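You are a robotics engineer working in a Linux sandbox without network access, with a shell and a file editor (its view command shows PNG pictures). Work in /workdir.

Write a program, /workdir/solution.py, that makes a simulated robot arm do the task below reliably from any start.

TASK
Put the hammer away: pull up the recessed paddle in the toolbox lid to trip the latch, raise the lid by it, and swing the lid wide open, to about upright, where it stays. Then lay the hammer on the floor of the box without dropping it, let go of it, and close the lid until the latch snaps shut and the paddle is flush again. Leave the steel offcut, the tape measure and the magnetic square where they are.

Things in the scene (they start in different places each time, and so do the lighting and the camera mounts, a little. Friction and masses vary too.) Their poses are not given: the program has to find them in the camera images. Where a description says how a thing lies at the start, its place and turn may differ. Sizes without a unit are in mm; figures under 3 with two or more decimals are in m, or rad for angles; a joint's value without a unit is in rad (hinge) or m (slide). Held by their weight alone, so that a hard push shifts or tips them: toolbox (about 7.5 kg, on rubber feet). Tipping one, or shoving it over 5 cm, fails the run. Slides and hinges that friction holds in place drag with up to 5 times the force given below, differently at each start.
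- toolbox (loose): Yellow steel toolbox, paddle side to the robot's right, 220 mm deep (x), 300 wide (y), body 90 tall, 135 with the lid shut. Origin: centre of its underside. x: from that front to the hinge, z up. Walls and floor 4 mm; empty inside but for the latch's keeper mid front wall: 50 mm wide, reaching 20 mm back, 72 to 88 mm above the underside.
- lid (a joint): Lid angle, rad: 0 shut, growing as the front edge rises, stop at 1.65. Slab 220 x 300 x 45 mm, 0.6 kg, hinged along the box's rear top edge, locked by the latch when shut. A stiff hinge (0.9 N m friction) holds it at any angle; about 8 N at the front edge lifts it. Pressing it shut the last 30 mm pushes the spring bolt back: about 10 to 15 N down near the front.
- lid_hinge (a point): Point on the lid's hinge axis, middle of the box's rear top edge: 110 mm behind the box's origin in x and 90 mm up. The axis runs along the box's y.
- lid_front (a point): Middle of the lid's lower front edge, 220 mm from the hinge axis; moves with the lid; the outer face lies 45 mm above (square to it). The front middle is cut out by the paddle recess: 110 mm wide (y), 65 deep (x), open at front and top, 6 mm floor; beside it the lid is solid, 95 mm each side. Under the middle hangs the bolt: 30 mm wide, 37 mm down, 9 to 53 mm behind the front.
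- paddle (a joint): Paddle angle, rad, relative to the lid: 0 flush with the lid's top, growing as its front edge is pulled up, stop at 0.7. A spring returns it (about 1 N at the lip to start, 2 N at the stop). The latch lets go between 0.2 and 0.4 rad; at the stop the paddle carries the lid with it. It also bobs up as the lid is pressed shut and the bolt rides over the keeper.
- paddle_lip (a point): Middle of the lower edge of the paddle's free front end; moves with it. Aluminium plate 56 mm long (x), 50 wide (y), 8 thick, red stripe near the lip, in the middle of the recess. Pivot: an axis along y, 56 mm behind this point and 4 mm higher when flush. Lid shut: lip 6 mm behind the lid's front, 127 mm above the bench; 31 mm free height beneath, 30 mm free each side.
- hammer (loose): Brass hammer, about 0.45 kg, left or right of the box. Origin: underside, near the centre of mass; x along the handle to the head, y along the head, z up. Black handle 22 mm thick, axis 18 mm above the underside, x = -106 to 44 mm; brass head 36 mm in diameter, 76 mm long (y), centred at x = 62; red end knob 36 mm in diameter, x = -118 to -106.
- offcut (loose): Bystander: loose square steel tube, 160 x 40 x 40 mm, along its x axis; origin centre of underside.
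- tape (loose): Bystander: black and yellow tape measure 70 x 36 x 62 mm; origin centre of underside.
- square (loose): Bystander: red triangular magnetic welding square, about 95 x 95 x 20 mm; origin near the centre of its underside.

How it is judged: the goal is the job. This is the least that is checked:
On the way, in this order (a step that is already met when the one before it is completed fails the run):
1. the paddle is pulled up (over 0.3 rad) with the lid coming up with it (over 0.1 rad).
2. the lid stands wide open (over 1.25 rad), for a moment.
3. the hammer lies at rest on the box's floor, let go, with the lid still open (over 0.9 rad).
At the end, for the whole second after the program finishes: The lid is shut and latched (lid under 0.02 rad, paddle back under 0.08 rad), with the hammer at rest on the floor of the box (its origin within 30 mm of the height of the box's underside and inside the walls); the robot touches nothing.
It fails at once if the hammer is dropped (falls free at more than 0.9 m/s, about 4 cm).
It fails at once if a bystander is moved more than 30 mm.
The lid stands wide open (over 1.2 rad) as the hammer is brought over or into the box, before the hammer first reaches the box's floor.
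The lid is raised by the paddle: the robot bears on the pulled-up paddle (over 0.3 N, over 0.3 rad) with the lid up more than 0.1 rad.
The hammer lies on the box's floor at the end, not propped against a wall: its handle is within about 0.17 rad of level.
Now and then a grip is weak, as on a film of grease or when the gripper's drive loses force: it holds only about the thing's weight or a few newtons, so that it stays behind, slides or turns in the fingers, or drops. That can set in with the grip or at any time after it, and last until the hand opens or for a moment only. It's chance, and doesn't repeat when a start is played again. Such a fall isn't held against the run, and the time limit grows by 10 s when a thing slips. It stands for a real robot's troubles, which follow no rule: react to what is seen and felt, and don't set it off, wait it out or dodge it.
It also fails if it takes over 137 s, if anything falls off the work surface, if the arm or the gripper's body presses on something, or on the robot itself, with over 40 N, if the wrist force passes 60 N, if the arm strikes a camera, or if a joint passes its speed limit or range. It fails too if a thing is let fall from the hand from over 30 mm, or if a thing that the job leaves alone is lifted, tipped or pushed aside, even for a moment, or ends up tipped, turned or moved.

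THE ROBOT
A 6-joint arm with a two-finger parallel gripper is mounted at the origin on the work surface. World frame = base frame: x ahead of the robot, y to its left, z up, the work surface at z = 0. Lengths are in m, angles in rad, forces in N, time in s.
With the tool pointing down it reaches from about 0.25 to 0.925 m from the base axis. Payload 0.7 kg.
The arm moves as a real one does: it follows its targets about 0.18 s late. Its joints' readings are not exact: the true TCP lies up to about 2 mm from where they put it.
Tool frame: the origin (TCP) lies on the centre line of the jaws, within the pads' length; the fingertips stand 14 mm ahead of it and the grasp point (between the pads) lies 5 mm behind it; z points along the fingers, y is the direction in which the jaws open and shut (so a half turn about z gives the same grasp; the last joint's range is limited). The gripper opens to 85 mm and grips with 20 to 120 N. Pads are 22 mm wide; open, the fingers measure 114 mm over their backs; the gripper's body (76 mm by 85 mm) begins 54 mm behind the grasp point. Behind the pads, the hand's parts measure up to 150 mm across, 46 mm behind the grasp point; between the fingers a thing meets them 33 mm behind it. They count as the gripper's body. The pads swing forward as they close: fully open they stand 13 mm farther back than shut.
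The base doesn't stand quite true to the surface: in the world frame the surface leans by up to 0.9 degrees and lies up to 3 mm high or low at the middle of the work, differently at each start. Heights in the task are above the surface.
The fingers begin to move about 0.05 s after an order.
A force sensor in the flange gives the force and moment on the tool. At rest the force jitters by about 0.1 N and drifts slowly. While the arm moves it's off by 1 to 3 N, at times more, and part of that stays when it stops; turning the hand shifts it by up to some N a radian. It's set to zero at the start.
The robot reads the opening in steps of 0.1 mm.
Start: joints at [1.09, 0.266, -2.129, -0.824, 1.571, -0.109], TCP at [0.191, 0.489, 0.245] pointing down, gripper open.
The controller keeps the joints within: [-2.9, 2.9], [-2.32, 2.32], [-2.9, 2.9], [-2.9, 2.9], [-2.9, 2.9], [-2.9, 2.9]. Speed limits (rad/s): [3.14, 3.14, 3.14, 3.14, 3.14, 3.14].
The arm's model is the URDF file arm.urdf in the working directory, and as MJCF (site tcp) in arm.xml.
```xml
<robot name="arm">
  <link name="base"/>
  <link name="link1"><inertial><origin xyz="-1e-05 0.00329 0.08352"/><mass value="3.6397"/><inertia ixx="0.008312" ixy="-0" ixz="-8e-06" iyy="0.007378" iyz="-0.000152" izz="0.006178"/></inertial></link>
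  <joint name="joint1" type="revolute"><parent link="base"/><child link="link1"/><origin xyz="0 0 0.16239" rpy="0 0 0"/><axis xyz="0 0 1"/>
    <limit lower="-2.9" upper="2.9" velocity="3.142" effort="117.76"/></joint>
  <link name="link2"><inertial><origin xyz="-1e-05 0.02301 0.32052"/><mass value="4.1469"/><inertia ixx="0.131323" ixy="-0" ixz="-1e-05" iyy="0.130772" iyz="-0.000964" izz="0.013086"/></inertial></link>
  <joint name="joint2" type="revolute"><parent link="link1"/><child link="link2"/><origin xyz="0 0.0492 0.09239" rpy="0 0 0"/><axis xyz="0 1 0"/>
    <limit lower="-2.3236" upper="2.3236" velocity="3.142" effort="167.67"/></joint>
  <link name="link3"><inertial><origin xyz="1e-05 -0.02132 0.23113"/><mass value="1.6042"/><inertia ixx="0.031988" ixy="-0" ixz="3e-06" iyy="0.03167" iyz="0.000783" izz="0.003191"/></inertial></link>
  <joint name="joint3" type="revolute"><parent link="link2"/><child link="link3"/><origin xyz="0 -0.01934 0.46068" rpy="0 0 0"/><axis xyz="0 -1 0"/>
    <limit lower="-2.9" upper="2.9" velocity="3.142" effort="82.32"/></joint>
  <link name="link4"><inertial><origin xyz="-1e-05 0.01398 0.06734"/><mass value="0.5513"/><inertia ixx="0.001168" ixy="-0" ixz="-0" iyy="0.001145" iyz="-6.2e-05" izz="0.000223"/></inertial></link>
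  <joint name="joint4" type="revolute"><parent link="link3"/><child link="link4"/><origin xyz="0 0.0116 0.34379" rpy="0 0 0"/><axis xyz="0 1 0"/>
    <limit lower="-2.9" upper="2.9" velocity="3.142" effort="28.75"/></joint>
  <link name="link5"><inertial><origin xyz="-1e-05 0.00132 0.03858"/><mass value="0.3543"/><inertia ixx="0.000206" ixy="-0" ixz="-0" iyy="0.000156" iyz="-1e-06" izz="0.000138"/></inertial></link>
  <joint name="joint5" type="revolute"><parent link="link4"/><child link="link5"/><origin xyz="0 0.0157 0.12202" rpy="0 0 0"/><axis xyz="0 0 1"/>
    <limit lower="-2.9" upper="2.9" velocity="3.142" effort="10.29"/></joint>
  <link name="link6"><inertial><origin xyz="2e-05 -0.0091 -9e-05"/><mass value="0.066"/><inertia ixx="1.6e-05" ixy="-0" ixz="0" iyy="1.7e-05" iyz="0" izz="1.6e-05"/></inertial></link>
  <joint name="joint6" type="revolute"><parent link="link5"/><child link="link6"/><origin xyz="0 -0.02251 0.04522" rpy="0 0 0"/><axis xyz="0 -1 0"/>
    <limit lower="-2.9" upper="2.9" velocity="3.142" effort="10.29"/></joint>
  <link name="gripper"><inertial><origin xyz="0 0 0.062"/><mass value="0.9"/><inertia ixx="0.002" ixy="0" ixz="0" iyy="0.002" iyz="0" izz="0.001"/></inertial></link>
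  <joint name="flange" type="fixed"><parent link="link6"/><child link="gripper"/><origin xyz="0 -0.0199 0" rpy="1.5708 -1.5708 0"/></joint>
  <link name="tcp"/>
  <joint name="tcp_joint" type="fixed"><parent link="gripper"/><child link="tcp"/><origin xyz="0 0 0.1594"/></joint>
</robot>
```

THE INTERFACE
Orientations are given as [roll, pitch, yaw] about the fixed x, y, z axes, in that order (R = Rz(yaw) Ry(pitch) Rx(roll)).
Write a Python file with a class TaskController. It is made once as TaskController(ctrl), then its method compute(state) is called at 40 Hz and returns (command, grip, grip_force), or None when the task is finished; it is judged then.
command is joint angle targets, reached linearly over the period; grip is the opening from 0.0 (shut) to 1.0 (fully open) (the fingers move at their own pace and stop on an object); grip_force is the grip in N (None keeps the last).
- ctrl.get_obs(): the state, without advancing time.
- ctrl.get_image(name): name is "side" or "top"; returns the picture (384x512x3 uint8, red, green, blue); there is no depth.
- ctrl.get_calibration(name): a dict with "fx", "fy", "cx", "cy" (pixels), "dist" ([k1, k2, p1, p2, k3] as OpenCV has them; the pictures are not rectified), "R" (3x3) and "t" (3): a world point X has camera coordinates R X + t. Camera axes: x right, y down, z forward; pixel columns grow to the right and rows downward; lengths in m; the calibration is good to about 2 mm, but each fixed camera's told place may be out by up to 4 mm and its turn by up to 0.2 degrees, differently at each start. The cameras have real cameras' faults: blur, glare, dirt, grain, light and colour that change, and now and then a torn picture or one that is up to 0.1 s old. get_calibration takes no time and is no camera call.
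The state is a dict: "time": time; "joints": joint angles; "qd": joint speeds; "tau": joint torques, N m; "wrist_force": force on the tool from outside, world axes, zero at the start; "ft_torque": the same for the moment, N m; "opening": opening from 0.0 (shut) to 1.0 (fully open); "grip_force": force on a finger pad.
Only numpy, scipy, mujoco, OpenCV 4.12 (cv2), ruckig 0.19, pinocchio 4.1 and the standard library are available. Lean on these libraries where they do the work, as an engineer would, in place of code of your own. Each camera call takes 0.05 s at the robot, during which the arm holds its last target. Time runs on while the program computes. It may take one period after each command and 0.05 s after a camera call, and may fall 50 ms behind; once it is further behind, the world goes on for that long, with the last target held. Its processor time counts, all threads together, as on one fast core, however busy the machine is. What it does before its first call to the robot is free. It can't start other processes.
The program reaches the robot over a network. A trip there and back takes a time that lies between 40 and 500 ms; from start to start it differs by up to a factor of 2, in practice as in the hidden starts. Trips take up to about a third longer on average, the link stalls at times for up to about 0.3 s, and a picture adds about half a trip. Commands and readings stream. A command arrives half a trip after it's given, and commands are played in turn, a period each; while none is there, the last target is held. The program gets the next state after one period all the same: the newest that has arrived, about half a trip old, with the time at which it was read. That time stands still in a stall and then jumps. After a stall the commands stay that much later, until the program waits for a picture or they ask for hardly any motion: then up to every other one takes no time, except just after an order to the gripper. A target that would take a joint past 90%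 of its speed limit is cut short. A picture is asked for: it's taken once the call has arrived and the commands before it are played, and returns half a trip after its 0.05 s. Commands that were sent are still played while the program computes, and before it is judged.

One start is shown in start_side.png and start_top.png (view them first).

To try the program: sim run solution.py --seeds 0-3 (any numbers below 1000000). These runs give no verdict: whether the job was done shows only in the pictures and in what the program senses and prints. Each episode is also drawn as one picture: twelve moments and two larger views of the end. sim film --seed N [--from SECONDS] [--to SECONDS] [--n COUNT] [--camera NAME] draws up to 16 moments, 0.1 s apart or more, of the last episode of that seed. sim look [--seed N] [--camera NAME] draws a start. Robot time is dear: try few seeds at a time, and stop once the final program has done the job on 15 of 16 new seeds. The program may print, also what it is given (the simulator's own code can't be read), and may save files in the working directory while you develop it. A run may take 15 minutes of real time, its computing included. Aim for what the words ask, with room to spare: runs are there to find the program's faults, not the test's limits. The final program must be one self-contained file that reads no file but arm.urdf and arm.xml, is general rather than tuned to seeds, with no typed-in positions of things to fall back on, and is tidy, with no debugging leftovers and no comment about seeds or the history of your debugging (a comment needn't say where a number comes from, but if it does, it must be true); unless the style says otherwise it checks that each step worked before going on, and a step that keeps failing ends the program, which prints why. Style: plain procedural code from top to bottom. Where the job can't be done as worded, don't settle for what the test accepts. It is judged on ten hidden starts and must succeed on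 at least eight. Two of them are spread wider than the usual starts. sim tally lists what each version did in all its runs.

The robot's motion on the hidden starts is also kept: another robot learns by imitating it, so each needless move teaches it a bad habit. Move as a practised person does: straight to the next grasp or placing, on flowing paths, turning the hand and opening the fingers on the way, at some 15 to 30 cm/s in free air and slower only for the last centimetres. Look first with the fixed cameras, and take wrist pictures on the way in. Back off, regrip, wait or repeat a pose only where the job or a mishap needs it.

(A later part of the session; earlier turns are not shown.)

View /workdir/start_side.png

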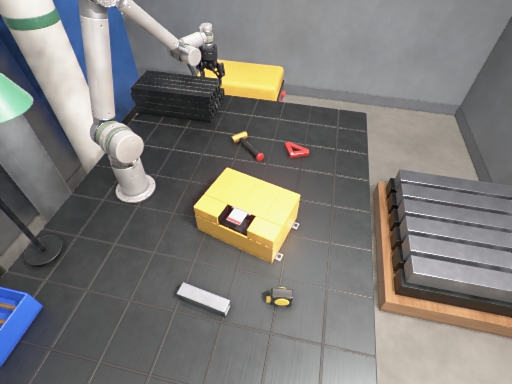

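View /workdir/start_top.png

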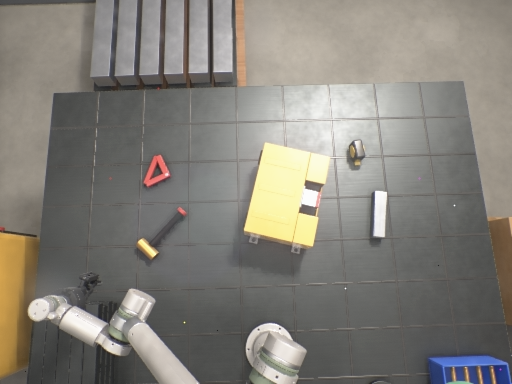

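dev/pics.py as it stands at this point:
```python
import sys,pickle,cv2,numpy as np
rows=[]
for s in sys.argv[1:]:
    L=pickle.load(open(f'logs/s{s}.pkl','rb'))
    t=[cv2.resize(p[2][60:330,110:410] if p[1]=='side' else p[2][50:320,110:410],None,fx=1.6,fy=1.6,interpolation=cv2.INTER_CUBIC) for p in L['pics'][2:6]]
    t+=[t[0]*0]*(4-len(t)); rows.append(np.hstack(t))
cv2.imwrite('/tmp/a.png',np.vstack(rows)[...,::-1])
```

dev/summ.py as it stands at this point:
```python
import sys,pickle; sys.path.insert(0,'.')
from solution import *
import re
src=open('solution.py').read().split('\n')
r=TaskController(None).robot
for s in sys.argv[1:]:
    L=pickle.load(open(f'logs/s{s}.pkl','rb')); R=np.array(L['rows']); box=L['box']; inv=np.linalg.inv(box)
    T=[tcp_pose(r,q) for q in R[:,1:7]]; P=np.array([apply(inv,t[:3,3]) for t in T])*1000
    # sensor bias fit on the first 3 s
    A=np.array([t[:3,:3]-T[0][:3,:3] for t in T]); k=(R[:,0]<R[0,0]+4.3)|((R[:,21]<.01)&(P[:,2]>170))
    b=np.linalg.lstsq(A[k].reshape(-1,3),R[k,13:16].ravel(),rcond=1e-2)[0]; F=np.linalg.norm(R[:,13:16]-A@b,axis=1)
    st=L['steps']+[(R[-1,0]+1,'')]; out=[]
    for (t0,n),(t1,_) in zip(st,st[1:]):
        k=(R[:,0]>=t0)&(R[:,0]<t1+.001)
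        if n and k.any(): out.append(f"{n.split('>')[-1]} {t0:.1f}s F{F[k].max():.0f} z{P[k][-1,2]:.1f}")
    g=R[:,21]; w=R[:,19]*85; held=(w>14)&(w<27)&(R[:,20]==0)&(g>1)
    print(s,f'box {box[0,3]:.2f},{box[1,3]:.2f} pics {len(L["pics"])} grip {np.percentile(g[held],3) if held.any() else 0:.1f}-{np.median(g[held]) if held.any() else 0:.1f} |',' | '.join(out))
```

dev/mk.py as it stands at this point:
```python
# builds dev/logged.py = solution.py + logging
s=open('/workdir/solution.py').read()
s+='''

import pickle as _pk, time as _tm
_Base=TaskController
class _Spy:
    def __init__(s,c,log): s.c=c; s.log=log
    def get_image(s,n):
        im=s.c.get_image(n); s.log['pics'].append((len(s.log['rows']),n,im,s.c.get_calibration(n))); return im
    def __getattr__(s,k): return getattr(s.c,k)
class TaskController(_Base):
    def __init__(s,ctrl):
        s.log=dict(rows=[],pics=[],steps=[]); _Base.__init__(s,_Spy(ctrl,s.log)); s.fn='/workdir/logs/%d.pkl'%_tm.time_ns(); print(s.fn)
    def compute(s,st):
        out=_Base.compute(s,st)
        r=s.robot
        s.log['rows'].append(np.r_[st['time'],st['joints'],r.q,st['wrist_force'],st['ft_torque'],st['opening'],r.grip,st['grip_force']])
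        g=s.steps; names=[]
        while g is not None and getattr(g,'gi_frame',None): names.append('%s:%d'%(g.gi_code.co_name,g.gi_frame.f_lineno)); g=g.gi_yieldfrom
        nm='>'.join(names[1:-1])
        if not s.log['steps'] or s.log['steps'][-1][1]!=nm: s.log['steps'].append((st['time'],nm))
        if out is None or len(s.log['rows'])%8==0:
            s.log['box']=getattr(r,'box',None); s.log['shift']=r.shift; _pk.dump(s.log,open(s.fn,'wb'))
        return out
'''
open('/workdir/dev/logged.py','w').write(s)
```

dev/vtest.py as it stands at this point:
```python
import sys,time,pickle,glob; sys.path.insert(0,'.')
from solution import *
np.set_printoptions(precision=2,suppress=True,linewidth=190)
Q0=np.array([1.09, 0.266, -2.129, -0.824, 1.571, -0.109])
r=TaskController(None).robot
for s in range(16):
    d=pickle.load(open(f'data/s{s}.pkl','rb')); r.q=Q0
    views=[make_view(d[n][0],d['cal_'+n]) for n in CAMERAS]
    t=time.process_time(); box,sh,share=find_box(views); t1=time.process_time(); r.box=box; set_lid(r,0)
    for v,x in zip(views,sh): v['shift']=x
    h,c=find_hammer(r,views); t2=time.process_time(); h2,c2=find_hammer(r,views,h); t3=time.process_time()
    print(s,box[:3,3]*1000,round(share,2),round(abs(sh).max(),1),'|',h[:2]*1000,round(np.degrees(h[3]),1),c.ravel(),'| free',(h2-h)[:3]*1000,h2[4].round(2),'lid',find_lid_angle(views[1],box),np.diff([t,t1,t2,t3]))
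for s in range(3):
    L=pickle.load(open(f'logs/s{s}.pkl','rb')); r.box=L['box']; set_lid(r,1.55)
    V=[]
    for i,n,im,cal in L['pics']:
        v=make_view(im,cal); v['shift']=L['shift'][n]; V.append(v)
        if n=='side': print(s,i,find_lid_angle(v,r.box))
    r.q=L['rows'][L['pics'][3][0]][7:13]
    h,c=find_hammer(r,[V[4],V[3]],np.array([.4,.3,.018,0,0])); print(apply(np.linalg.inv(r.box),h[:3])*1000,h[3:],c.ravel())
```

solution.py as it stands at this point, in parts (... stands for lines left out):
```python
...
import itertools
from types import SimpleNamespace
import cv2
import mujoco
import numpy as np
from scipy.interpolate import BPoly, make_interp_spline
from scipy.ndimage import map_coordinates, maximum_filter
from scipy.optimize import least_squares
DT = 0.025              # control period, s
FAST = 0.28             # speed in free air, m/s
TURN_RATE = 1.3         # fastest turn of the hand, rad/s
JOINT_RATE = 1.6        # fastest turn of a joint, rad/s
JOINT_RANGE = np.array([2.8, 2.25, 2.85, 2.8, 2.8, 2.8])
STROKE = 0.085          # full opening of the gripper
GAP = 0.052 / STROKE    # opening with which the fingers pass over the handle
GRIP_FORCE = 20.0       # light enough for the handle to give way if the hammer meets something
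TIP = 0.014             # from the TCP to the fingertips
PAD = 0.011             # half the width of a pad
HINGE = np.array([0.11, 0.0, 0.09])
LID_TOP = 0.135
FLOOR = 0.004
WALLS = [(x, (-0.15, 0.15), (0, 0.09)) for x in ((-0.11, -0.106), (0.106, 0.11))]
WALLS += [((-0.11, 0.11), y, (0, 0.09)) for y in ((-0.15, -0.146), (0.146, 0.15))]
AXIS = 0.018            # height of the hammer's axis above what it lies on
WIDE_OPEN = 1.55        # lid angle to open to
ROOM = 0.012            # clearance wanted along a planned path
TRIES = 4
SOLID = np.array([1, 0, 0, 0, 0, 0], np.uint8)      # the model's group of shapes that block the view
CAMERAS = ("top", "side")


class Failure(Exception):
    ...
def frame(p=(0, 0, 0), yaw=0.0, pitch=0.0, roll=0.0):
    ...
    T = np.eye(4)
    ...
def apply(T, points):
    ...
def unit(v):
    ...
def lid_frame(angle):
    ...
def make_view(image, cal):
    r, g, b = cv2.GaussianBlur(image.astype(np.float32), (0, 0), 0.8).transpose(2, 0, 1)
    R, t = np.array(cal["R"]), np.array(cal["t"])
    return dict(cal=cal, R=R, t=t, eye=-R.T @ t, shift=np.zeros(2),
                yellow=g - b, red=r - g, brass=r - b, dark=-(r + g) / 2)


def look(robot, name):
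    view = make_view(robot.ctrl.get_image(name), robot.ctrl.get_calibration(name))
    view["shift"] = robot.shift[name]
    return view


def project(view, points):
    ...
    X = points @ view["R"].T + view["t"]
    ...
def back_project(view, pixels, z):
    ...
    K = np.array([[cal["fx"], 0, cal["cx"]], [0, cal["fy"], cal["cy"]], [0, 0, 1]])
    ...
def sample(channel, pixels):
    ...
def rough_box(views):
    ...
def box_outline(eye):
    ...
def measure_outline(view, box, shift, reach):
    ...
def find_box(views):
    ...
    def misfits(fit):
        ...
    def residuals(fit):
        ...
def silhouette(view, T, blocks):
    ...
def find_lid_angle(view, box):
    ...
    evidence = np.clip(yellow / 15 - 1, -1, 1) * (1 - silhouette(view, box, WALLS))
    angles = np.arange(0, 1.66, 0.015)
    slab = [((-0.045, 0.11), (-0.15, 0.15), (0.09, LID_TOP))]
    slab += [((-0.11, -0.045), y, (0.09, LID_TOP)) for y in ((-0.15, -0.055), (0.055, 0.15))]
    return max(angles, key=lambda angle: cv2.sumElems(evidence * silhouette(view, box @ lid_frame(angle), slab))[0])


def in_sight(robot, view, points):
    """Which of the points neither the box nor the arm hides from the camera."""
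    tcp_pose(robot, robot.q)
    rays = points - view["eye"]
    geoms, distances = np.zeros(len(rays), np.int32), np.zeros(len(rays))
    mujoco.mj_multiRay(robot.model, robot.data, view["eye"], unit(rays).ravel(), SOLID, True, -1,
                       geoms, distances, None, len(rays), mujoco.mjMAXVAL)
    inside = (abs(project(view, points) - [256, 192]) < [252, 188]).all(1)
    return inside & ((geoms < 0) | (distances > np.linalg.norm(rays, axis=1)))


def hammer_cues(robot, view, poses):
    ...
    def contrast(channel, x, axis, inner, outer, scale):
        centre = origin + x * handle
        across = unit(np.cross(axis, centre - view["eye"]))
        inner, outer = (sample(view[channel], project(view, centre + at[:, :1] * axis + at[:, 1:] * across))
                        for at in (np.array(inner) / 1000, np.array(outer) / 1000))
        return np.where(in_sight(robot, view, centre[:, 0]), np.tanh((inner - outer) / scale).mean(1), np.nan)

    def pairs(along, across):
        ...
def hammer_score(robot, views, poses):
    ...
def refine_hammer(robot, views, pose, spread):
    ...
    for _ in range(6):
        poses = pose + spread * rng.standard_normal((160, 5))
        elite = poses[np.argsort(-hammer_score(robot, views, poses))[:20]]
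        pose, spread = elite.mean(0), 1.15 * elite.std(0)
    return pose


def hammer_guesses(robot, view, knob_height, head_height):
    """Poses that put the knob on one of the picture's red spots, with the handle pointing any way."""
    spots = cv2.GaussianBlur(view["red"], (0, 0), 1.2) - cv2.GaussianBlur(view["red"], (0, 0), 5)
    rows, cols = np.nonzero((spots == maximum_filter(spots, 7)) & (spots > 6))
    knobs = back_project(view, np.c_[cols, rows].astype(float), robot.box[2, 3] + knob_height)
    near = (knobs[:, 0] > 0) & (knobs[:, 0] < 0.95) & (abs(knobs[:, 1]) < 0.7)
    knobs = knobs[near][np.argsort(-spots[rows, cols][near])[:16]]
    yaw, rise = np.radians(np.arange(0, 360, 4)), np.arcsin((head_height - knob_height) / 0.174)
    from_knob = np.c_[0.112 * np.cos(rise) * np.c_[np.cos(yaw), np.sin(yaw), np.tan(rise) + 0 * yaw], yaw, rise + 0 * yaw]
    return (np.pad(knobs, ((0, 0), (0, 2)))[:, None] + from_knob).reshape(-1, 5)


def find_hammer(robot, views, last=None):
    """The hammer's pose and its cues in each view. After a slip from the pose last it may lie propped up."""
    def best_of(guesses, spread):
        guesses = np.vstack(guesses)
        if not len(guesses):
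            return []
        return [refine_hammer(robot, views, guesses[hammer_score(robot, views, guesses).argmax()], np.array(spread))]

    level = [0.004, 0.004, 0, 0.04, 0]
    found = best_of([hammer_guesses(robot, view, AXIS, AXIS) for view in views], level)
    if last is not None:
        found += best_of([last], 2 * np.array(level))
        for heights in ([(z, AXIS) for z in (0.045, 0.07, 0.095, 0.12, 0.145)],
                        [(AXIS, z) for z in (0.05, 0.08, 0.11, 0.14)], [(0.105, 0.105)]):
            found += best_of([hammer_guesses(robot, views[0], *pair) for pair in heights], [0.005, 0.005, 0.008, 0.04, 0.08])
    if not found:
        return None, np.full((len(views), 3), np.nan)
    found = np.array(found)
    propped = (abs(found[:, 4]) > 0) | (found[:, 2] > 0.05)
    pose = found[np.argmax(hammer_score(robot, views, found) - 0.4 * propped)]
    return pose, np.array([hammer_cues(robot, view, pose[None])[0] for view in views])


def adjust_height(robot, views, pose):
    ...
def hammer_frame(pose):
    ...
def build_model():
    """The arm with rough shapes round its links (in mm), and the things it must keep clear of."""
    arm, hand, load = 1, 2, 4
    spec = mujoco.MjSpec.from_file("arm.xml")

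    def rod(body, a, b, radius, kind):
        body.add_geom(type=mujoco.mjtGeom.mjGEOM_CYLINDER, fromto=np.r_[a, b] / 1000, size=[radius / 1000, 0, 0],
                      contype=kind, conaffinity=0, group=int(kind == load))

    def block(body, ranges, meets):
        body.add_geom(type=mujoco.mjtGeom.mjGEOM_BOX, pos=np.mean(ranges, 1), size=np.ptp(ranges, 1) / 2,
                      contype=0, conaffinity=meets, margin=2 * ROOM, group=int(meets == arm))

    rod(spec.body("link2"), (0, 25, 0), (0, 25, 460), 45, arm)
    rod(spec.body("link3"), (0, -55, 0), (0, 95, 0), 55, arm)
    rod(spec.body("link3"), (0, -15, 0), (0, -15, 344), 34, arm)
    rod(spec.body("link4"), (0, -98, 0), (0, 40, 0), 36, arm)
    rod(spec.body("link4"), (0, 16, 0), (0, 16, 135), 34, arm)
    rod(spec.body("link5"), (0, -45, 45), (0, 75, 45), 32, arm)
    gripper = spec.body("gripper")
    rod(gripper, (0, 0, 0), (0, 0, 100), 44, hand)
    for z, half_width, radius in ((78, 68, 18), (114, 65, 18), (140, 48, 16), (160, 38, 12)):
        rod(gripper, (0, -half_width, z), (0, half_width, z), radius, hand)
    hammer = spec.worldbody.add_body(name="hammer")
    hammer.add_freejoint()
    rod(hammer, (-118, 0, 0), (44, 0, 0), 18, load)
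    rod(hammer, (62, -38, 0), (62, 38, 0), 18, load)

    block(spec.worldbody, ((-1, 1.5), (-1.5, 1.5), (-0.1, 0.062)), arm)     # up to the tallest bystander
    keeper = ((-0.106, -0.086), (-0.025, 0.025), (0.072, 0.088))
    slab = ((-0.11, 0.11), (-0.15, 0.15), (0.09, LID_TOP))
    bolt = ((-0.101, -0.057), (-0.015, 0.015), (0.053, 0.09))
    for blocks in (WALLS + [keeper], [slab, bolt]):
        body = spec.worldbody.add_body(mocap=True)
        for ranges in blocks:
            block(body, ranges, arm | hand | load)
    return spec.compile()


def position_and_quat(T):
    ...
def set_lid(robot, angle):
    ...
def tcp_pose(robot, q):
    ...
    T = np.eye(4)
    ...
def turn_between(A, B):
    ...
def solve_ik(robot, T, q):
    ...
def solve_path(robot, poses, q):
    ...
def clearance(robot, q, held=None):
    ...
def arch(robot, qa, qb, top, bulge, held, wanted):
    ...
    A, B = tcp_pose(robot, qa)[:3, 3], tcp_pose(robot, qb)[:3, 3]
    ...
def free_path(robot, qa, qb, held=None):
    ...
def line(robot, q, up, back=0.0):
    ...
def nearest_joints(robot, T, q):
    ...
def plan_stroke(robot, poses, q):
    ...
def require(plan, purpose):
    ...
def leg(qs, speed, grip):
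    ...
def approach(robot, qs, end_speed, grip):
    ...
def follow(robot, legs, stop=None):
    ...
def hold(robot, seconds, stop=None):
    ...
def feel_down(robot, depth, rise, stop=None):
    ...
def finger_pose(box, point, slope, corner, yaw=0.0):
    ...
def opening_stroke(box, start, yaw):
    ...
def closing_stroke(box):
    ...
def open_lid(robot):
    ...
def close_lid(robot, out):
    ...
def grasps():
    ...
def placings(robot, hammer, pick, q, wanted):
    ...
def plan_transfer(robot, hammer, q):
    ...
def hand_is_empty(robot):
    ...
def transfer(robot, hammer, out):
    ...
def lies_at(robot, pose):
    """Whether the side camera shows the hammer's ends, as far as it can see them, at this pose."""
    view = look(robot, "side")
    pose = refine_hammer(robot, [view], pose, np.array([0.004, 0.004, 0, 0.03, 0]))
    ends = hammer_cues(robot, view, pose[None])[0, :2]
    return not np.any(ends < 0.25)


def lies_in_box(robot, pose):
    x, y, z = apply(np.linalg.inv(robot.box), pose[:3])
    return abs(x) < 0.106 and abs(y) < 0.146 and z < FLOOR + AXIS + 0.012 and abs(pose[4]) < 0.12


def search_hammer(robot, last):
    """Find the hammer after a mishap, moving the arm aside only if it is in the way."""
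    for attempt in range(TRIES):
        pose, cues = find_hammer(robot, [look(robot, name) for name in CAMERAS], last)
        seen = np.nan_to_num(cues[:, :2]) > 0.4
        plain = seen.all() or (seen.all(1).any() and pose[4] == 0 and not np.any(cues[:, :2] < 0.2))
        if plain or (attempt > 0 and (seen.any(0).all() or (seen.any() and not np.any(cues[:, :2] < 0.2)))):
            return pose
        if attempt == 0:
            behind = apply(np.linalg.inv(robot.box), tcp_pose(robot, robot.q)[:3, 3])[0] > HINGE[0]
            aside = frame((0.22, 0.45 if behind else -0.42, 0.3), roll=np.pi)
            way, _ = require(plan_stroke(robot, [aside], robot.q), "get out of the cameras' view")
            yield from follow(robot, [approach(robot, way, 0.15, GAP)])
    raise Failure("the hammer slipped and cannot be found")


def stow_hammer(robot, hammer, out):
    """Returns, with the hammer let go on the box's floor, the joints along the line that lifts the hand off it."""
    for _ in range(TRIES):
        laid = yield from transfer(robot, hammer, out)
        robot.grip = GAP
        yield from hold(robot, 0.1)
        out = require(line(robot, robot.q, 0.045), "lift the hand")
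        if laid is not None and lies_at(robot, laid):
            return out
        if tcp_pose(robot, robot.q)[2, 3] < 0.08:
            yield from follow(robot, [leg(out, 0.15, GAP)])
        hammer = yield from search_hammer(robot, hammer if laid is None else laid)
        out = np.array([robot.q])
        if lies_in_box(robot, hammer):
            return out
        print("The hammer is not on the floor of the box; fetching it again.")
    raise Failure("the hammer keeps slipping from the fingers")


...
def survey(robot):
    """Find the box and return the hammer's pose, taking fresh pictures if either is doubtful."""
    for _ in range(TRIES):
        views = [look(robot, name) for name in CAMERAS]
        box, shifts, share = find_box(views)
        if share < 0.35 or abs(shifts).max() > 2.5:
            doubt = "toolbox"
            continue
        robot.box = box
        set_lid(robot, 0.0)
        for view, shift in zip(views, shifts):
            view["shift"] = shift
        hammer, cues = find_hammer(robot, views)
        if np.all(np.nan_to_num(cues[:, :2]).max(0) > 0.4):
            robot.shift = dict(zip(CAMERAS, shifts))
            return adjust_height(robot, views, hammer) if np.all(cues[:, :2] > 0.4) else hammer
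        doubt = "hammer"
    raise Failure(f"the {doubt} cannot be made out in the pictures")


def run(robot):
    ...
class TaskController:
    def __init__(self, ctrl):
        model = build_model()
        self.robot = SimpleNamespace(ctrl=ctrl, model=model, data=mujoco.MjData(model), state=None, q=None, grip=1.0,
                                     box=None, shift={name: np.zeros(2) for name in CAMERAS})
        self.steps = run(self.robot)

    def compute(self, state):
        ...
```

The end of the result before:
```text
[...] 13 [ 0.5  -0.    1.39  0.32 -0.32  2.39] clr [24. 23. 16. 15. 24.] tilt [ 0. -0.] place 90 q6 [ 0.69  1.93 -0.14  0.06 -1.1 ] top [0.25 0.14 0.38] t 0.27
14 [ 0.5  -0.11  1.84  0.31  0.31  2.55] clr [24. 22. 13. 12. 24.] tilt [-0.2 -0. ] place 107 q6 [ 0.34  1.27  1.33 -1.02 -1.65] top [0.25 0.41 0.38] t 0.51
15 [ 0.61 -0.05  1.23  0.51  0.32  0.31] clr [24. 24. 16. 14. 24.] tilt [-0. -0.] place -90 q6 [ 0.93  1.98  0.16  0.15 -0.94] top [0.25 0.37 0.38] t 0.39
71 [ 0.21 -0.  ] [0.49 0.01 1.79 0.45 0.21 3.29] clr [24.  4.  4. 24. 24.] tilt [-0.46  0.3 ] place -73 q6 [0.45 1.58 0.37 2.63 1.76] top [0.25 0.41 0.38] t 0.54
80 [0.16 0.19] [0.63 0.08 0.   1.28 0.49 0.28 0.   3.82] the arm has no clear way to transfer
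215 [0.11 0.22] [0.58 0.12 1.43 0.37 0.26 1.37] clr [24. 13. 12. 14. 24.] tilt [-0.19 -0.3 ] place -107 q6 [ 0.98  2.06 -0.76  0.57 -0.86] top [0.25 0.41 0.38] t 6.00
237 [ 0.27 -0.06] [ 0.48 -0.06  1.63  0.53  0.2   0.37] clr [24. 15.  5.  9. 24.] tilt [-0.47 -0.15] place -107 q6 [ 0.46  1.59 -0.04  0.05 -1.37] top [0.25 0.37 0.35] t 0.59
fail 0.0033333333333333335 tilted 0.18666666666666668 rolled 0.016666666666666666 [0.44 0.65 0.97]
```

```bash
cd /workdir; cat > dev/hack.sh <<'E'
#!/bin/bash
cd /workdir; python dev/mk.py; cat dev/logged.py dev/$1.txt > dev/hacked.py; sim run dev/hacked.py --seeds $2 | tee /tmp/out.txt
python - <<'P'
import re,os
t=open('/tmp/out.txt').read()
for m in re.finditer(r'seed (\d+):.*?(/workdir/logs/\d+\.pkl)',t,re.S):
    if os.path.exists(m[2]): os.rename(m[2],f'/workdir/logs/s{m[1]}.pkl')
P
E
chmod +x dev/hack.sh
cat > dev/spy.txt <<'E'
_fh=find_hammer
def find_hammer(robot,views,last=None):
    p,c=_fh(robot,views,last); print('found',np.round(apply(np.linalg.inv(robot.box),p[:3])*1000),np.round(p[3:],2),np.round(c.ravel(),2)); return p,c
E
cat dev/spy.txt > dev/miss.txt; cat >> dev/miss.txt <<'E'
_tr=transfer; _n=[0]
def transfer(robot,hammer,out):
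    _n[0]+=1
    return (yield from _tr(robot,hammer+[0,0,.028*(_n[0]==1),0,0],out))
E
cat dev/spy.txt > dev/prop.txt; cat >> dev/prop.txt <<'E'
_pl=placings; _n=[0]; _tr=transfer
def transfer(robot,hammer,out):
    _n[0]+=1
    return (yield from _tr(robot,hammer,out))
def placings(robot,hammer,pick,q,wanted):
    if _n[0]>1: return _pl(robot,hammer,pick,q,wanted)
    res=[]
    for k in (0,1,-1):
        start=pick+[0,0,0,0,0,k*np.pi]
        if abs(start[5])>2.8: continue
        held=np.linalg.inv(tcp_pose(robot,start))@hammer
        place=robot.box@frame((-0.015,0.035,0.022),-np.pi/2,0.66)@frame((-0.062,0,0))
        end=solve_ik(robot,place@np.linalg.inv(held),start)
        if np.all(abs(end)<JOINT_RANGE): res.append((start,end,held))
    return res
_fp=free_path
def free_path(robot,qa,qb,held=None):
    if held is not None and _n[0]==1: return arch(robot,qa,qb,0.3,0,held,-0.015)
    return _fp(robot,qa,qb,held)
E
dev/hack.sh miss 9; dev/hack.sh prop 3
```

```text
seed 9: ran (39.21 s, 1.12 s of it while the program computed)
  peaks (forces smoothed over 0.04 s; joint_speed as a share of its limit): {'wrist_N': 24.79, 'joint_speed': 0.37}
  printed:
    /workdir/logs/1799218063555819965.pkl
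    found [433. -77.  18.] [2.98 0.  ] [0.87 0.67 0.74 0.77 0.54 0.65]
    found [ 307. -245.   61.] [4.76 0.43] [0.56 0.07 0.5  0.45 0.59 0.83]
    found [433. -77.  19.] [2.99 0.  ] [0.83 0.71 0.73  nan  nan  nan]
    The hammer is not on the floor of the box; fetching it again.
    The hammer is in the box and the lid is shut.
seed 9 drawn, picture: /workdir/pics/film_24_9.png
1 run
seed 3: ran (24.75 s, 1.18 s of it while the program computed)
  peaks (forces smoothed over 0.04 s; joint_speed as a share of its limit): {'wrist_N': 12.51, 'joint_speed': 0.48}
  printed:
    /workdir/logs/1799218158856536425.pkl
    found [-282.  162.   18.] [3.09 0.  ] [0.93 0.87 0.3  0.95 0.93 0.63]
    found [-167.  -56.   18.] [1.77 0.  ] [ 0.83  0.44 -0.01  0.83   nan  0.07]
    The hammer is not on the floor of the box; fetching it again.
    Stopped: the arm has no clear way to fetch the hammer.
seed 3 drawn, picture: /workdir/pics/film_25_3.png
1 run
```

```bash
cd /workdir; cat > dev/pics.py <<'E'
import sys,pickle,cv2,numpy as np
rows=[]
for s in sys.argv[1:]:
    L=pickle.load(open(f'logs/s{s}.pkl','rb'))
    t=[p[2] for p in L['pics'][2:6]]
    t+=[t[0]*0]*(4-len(t)); rows.append(np.hstack(t))
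cv2.imwrite('/tmp/a.png',np.vstack(rows)[...,::-1])
E
python dev/pics.py 9 3; python dev/summ.py 9 3; cp logs/s9.pkl logs/smiss9.pkl; cp logs/s3.pkl logs/sprop3.pkl
```

View /tmp/a.png

```text
9 box 0.49,-0.03 pics 7 grip 19.4-19.8 | open_lid:600 0.0s F16 z297.9 | transfer:685 8.5s F7 z59.1 | transfer:688 11.7s F2 z48.9 | stow_hammer:733 12.3s F1 z48.8 | stow_hammer:738 12.4s F2 z59.7 | search_hammer:724 13.2s F3 z347.8 | transfer:685 17.0s F3 z30.5 | transfer:688 21.1s F9 z21.3 | transfer:691 21.6s F9 z33.0 | transfer:693 27.3s F5 z28.2 | stow_hammer:733 28.1s F8 z28.1 | close_lid:616 28.2s F9 z162.4 | close_lid:619 34.9s F11 z148.9 | close_lid:622 36.8s F26 z161.3
3 box 0.57,-0.04 pics 5 grip 19.3-19.5 | open_lid:600 0.0s F14 z299.8 | transfer:685 8.8s F9 z34.2 | transfer:688 12.9s F7 z22.6 | transfer:691 13.5s F9 z77.2 | transfer:693 18.5s F7 z70.5 | stow_hammer:733 19.7s F2 z70.0 | stow_hammer:738 19.8s F2 z80.2
```

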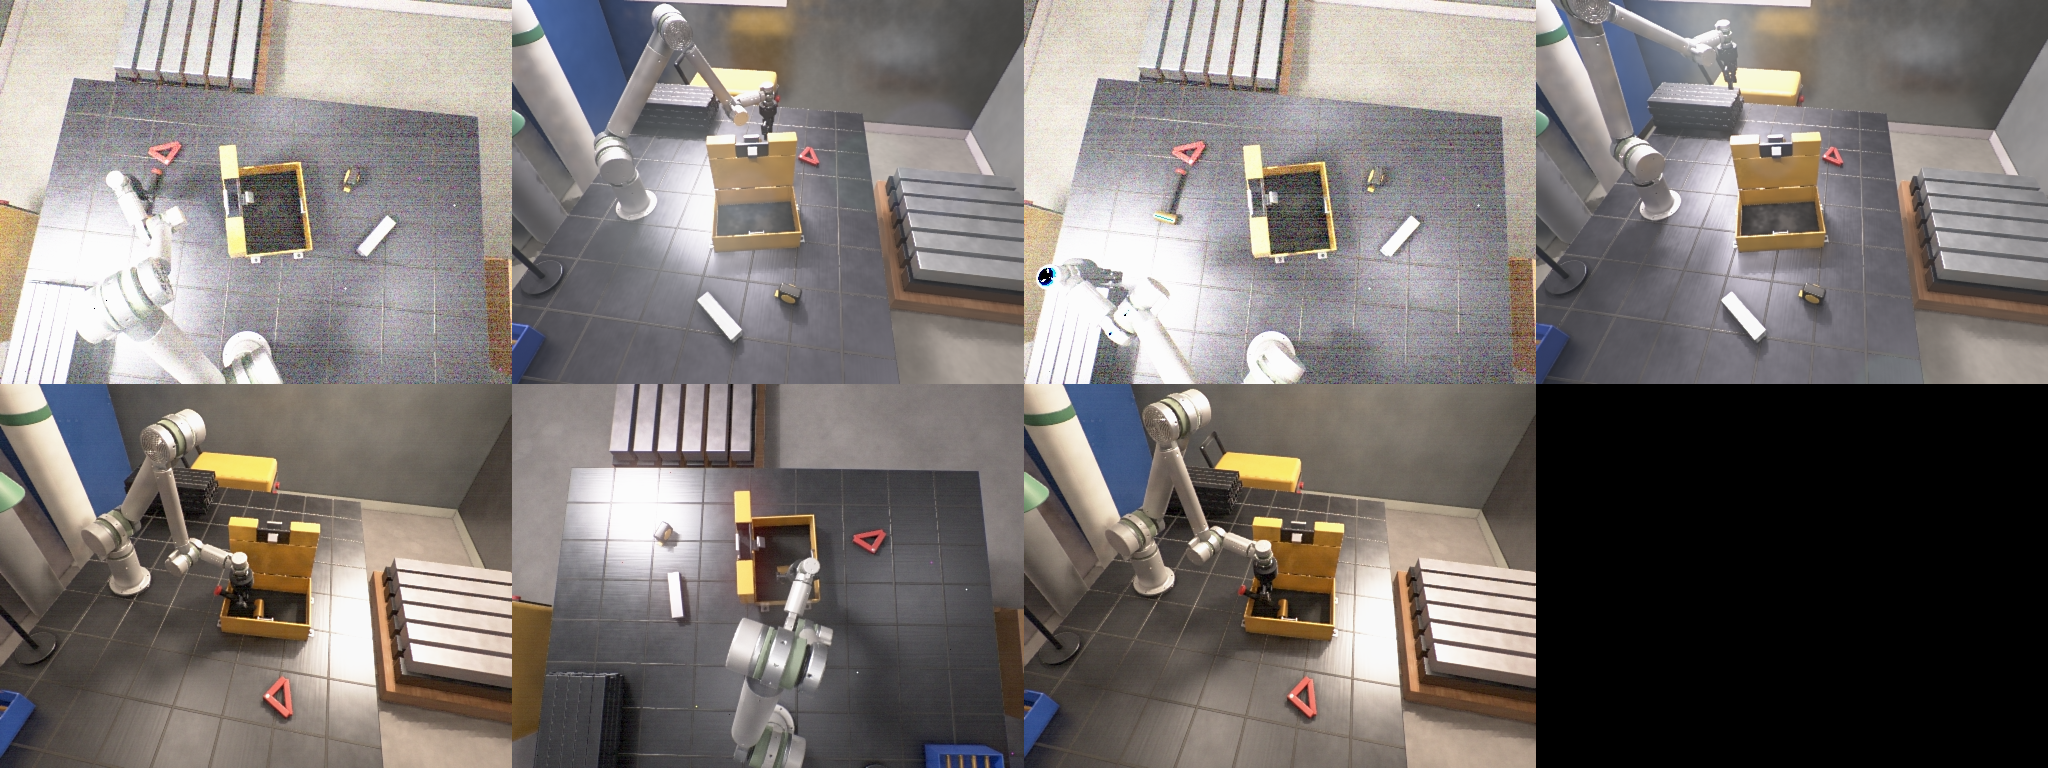

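```bash
cd /workdir; python - <<'E'
s=open('solution.py').read()
def rep(a,b):
    global s
    assert s.count(a)==1,a
    s=s.replace(a,b)
rep('''    view["shift"] = robot.shift[name]
    return view
''','''    if name in robot.learnt:
        view["shift"], clutter = robot.learnt[name]
        view["red"][clutter] = np.median(view["red"][::4, ::4])
    return view
''')
rep('''def hammer_guesses(robot, view, knob_height, head_height):''','''def red_spots(view):
    return cv2.GaussianBlur(view["red"], (0, 0), 1.2) - cv2.GaussianBlur(view["red"], (0, 0), 5)


def red_clutter(view, box, hammer):
    """Mask of the red things that stay where they are and so can never be the knob."""
    moving = silhouette(view, hammer_frame(hammer), [((-0.125, 0.085), (-0.04, 0.04), (-0.02, 0.02))])
    moving |= silhouette(view, box, [SLAB])
    return maximum_filter((red_spots(view) > 12) & (moving == 0), 5) & (moving == 0)


def hammer_guesses(robot, view, knob_height, head_height):''')
rep('''    spots = cv2.GaussianBlur(view["red"], (0, 0), 1.2) - cv2.GaussianBlur(view["red"], (0, 0), 5)
''','''    spots = red_spots(view)
''')
rep('''WIDE_OPEN =''','''WIDE_OPEN =''')
rep('''FLOOR = 0.004
''','''FLOOR = 0.004
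SLAB = ((-0.11, 0.11), (-0.15, 0.15), (0.09, LID_TOP))
''')
rep('''    slab = ((-0.11, 0.11), (-0.15, 0.15), (0.09, LID_TOP))
''','')
rep("[slab, bolt]","[SLAB, bolt]")
rep('''    if not found:
        return None, np.full((len(views), 3), np.nan)
    found = np.array(found)
''','''    in_hand = np.linalg.inv(tcp_pose(robot, robot.q))
    found = np.array([pose for pose in found if clearance(robot, robot.q, in_hand @ hammer_frame(pose)) > -0.015])
    if not len(found):
        return None, np.full((len(views), 3), np.nan)
''')
a=s.index("        seen = np.nan_to_num(cues[:, :2]) > 0.4"); b=s.index("        if attempt == 0:")
s=s[:a]+'''        seen, missed = cues[:, :2] > 0.45, cues[:, :2] < 0.2        # knob and head in each view; hidden is neither
        if seen.any() and not missed.any():
            outside = not over_box(robot, pose)
            stayed = outside and np.linalg.norm(pose[:3] - last[:3]) < 0.015
            if stayed or seen.sum() >= 3 or (outside and pose[4] == 0 and seen[0].all()):
                return pose
        if attempt > 0 and seen.any(0).all() and missed.sum() < attempt:
            return pose
'''+s[b:]
rep('''def lies_in_box(robot, pose):
    x, y, z = apply(np.linalg.inv(robot.box), pose[:3])
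    return abs(x) < 0.106 and abs(y) < 0.146 and z < FLOOR + AXIS + 0.012 and abs(pose[4]) < 0.12
''','''def over_box(robot, pose):
    x, y, _ = apply(np.linalg.inv(robot.box), pose[:3])
    return abs(x) < 0.11 and abs(y) < 0.15
''')
rep("        if lies_in_box(robot, hammer):","        if over_box(robot, hammer) and hammer[2] < robot.box[2, 3] + 0.035 and abs(hammer[4]) < 0.12:")
rep("            robot.shift = dict(zip(CAMERAS, shifts))\n","            robot.learnt = {name: (view[\"shift\"], red_clutter(view, box, hammer)) for name, view in zip(CAMERAS, views)}\n")
rep("box=None, shift={name: np.zeros(2) for name in CAMERAS})","box=None, learnt={})")
open('solution.py','w').write(s)
s=open('dev/mk.py').read()
rep("s.log['shift']=r.shift;","")
open('dev/mk.py','w').write(s)
E
cat > dev/replay.py <<'E'
import sys,pickle; sys.path.insert(0,'.')
from solution import *
np.set_printoptions(precision=2,suppress=True,linewidth=190)
for s in sys.argv[1:]:
    L=pickle.load(open(f'logs/s{s}.pkl','rb')); pics=list(L['pics'])
    class C:
        def get_image(c,n): c.p=pics.pop(0); assert c.p[1]==n; r.q=L['rows'][max(0,c.p[0]-1)][7:13]; return c.p[2]
        def get_calibration(c,n): return c.p[3]
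    r=TaskController(C()).robot; h=survey(r); set_lid(r,1.55); print(s,h)
    while pics:
        if pics[0][1]=='side': look(r,'side'); continue
        p,c=find_hammer(r,[look(r,n) for n in CAMERAS],h); print('  ',None if p is None else (apply(np.linalg.inv(r.box),p[:3])*1000,p[3:]),c.ravel())
E
python dev/replay.py miss9 prop3; dev/hack.sh prop 3
```

```text
miss9 [0.48 0.41 0.02 2.98 0.  ]
   (array([ 355.44, -235.86,   49.88]), array([-0.05, -0.73])) [0.85 0.61 0.29  nan 0.62 0.03]
   (array([432.82, -76.98,  18.75]), array([2.99, 0.  ])) [0.83 0.71 0.73  nan  nan  nan]
prop3 [ 0.42 -0.33  0.02  3.09  0.  ]
   (array([-34.6 ,  65.66,  46.58]), array([ 0.77, -0.51])) [0.31  nan  nan 0.43 0.56 0.31]
seed 3: ran (45.76 s, 0.82 s of it while the program computed)
  peaks (forces smoothed over 0.04 s; joint_speed as a share of its limit): {'wrist_N': 28.96, 'joint_speed': 0.48}
  printed:
    /workdir/logs/1799218314228133034.pkl
    found [-282.  162.   18.] [3.09 0.  ] [0.93 0.87 0.3  0.95 0.93 0.63]
    found [ 26. -76.  72.] [0.27 0.32] [0.4  0.55 0.01 0.64 0.37 0.14]
    found [-14.  81.  63.] [ 0.18 -0.55] [0.94 0.67 0.2  0.95 0.87 0.17]
    The hammer is not on the floor of the box; fetching it again.
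    The hammer is in the box and the lid is shut.
seed 3 drawn, picture: /workdir/pics/film_26_3.png
1 run
```

```bash
cd /workdir; cp logs/s3.pkl logs/sprop3b.pkl; python - <<'E'
s=open('solution.py').read()
def rep(a,b):
    global s
    assert s.count(a)==1,a
    s=s.replace(a,b)
rep('''    return dict(cal=cal, R=R, t=t, eye=-R.T @ t, shift=np.zeros(2),
                yellow=g - b, red=r - g, brass=r - b, dark=-(r + g) / 2)''','''    red = r - g - np.clip(g - b, 0, np.maximum(r - g, 0))       # without the red that brass and paint have
    return dict(cal=cal, R=R, t=t, eye=-R.T @ t, shift=np.zeros(2), yellow=g - b, red=red, brass=r - b, dark=-(r + g) / 2)''')
rep('''        view["red"][clutter] = np.median(view["red"][::4, ::4])
''','''        for colour in ("red", "brass"):
            view[colour][clutter] = np.median(view[colour][::4, ::4])
''')
a=s.index("def red_spots("); b=s.index("def hammer_guesses(")
s=s[:a]+'''def spots_of(channel):
    return cv2.GaussianBlur(channel, (0, 0), 1.2) - cv2.GaussianBlur(channel, (0, 0), 5)


def clutter_mask(view, box, hammer):
    """The coloured things that are neither the shut box nor the hammer; they stay put and can be ignored."""
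    ours = silhouette(view, hammer_frame(hammer), [((-0.125, 0.085), (-0.044, 0.044), (-0.02, 0.02))])
    ours |= silhouette(view, box, [((-0.12, 0.12), (-0.16, 0.16), (0, LID_TOP))])
    coloured = (spots_of(view["red"]) > 12) | (spots_of(view["brass"]) > 18)
    return maximum_filter(coloured & (ours == 0), 5) & (ours == 0)


'''+s[b:]
rep("spots = red_spots(view)",'spots = spots_of(view["red"])')
rep("red_clutter(view","clutter_mask(view")
rep('''def in_sight(robot, view, points):
    """Which of the points neither the box nor the arm hides from the camera."""''','''def in_sight(robot, view, points, alone):
    """Which of the points neither the box nor the arm hides from the camera or, if alone, even stands behind."""''')
rep("((geoms < 0) | (distances > np.linalg.norm(rays, axis=1)))","((geoms < 0) | (not alone) & (distances > np.linalg.norm(rays, axis=1)))")
rep('''        return np.where(in_sight(robot, view, centre[:, 0]), np.tanh''','''        shows = in_sight(robot, view, centre[:, 0], alone=channel == "brass")       # brass is lost against the paint
        return np.where(shows, np.tanh''')
rep("cues[:, :2] > 0.45, cues[:, :2] < 0.2        #","cues[:, :2] > [0.55, 0.45], cues[:, :2] < 0.2        #")
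open('solution.py','w').write(s)
E
python dev/replay.py miss9 prop3 prop3b 5 6 7 8; sed -i 's/^for s in range(3):/for s in []:/' dev/vtest.py; python dev/vtest.py | cut -c1-150
```

```text
miss9 [0.48 0.41 0.02 2.98 0.  ]
   (array([386.34, -78.93,  18.  ]), array([3.48, 0.  ])) [0.8 nan 0.2 nan nan nan]
   (array([432.84, -77.05,  18.81]), array([2.99, 0.  ])) [0.81 0.71 0.72  nan  nan  nan]
prop3 [ 0.42 -0.33  0.02  3.09  0.  ]
   (array([ 34.59, -14.64,  44.75]), array([ 3.73, -0.6 ])) [0.36  nan 0.2  0.   0.72 0.01]
prop3b [ 0.42 -0.33  0.02  3.09  0.  ]
   (array([ -3.01, 127.01, 104.66]), array([4.22, 0.15])) [0.4   nan 0.02  nan 0.32  nan]
   (array([-14.23,  80.55,  63.1 ]), array([ 0.17, -0.55])) [0.95 0.67 0.21 0.95 0.87 0.17]
5 [0.41 0.33 0.02 3.99 0.  ]
6 [0.45 0.29 0.02 2.   0.  ]
7 [ 0.44 -0.25  0.02  1.25  0.  ]
8 [0.42 0.35 0.02 0.61 0.  ]
0 [611.98  28.28  -0.26] 0.86 0.3 | [ 385.4  -215.41] 193.9 [0.94 0.92 0.17 0.91 0.9  0.98] | free [0. 0. 0.] 0.0 lid 0.06 [0.17 0.17 0.91]
1 [667.62  81.52  -1.23] 0.95 0.7 | [ 433.23 -464.29] 229.6 [0.95 0.93 0.29 0.94 0.96 0.9 ] | free [0. 0. 0.] 0.0 lid 0.045 [0.14 0.12 0.66]
2 [442.23 -75.42  -0.77] 0.86 0.4 | [ 410.46 -327.11] 200.5 [0.82 0.92 0.09 0.91 0.8  0.38] | free [0. 0. 0.] 0.0 lid 0.045 [0.11 0.11 0.66]
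3 [568.09 -42.66  -0.73] 0.8 0.3 | [ 423.69 -334.13] 177.2 [0.94 0.87 0.3  0.93 0.93 0.6 ] | free [0. 0. 0.] 0.0 lid 0.045 [0.11 0.12 0.67]
4 [527.46  27.6   -0.33] 0.91 0.2 | [ 462.38 -259.38] 299.5 [0.95 0.91 0.52 0.89 0.93 0.21] | free [0. 0. 0.] 0.0 lid 0.045 [0.1  0.13 0.66]
5 [654.45  -6.8   -0.35] 0.79 0.4 | [412.11 329.46] 228.1 [0.87 0.9  0.71 0.77 0.6  0.98] | free [0. 0. 0.] 0.0 lid 0.045 [0.09 0.11 0.63]
6 [472.66 -11.77   0.78] 0.81 1.0 | [454.18 287.97] 114.4 [0.9  0.89 0.39  nan 0.81 0.03] | free [ 0.01 -0.    0.  ] 0.0 lid 0.045 [0.09 0.13 0.69]
7 [568.05  66.75   0.42] 0.97 0.8 | [ 443.42 -252.21] 71.8 [0.97 0.87 0.33 0.88 0.92 0.24] | free [0. 0. 0.] 0.0 lid 0.045 [0.1  0.12 0.64]
8 [527.22 101.99  -0.39] 0.98 0.1 | [424.29 347.08] 35.2 [0.96 0.91 0.23  nan 0.57  nan] | free [0. 0. 0.] 0.0 lid 0.045 [0.09 0.1  0.65]
9 [491.52 -32.73  -0.06] 0.59 0.8 | [478.89 406.5 ] 171.0 [0.85 0.67 0.76 0.77 0.54 0.67] | free [0.01 0.   0.  ] 0.0 lid 0.0 [0.14 0.11 0.76]
10 [555.56  30.36   0.05] 0.5 0.6 | [ 396.79 -382.8 ] 48.7 [0.94 0.92 0.64 0.86 0.6  0.41] | free [0. 0. 0.] 0.0 lid 0.105 [0.1  0.1  0.56]
11 [614.34 -45.05  -0.1 ] 0.7 0.4 | [330.43 363.47] 267.0 [0.83 0.69 0.26 0.69 0.81 0.23] | free [0. 0. 0.] 0.0 lid 0.045 [0.1  0.11 0.6 ]
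12 [462.81 148.57  -0.31] 0.95 0.5 | [ 500.65 -257.47] 317.5 [0.96 0.83 0.76 0.97 0.96 0.09] | free [0. 0. 0.] 0.0 lid 0.045 [0.09 0.1  0.61]
13 [498.2   -1.11  -0.43] 0.89 1.2 | [ 324.32 -315.95] 137.4 [0.95 0.91 0.43 0.95 0.88 0.48] | free [ 0. -0.  0.] 0.0 lid 0.045 [0.11 0.12 0.66]
14 [ 500.46 -109.64   -0.24] 0.59 0.1 | [315.25 306.72] 145.8 [ 0.92  0.88  0.48  0.77  0.63 -0.3 ] | free [0. 0. 0.] 0.0 lid 0.045 [0.11 0.1  0.54]
15 [613.86 -45.44  -0.81] 0.92 0.1 | [512.08 325.64] 17.8 [ 0.94  0.9   0.49  0.76  0.72 -0.39] | free [0. 0. 0.] 0.0 lid 0.045 [0.11 0.1  0.6 ]
```

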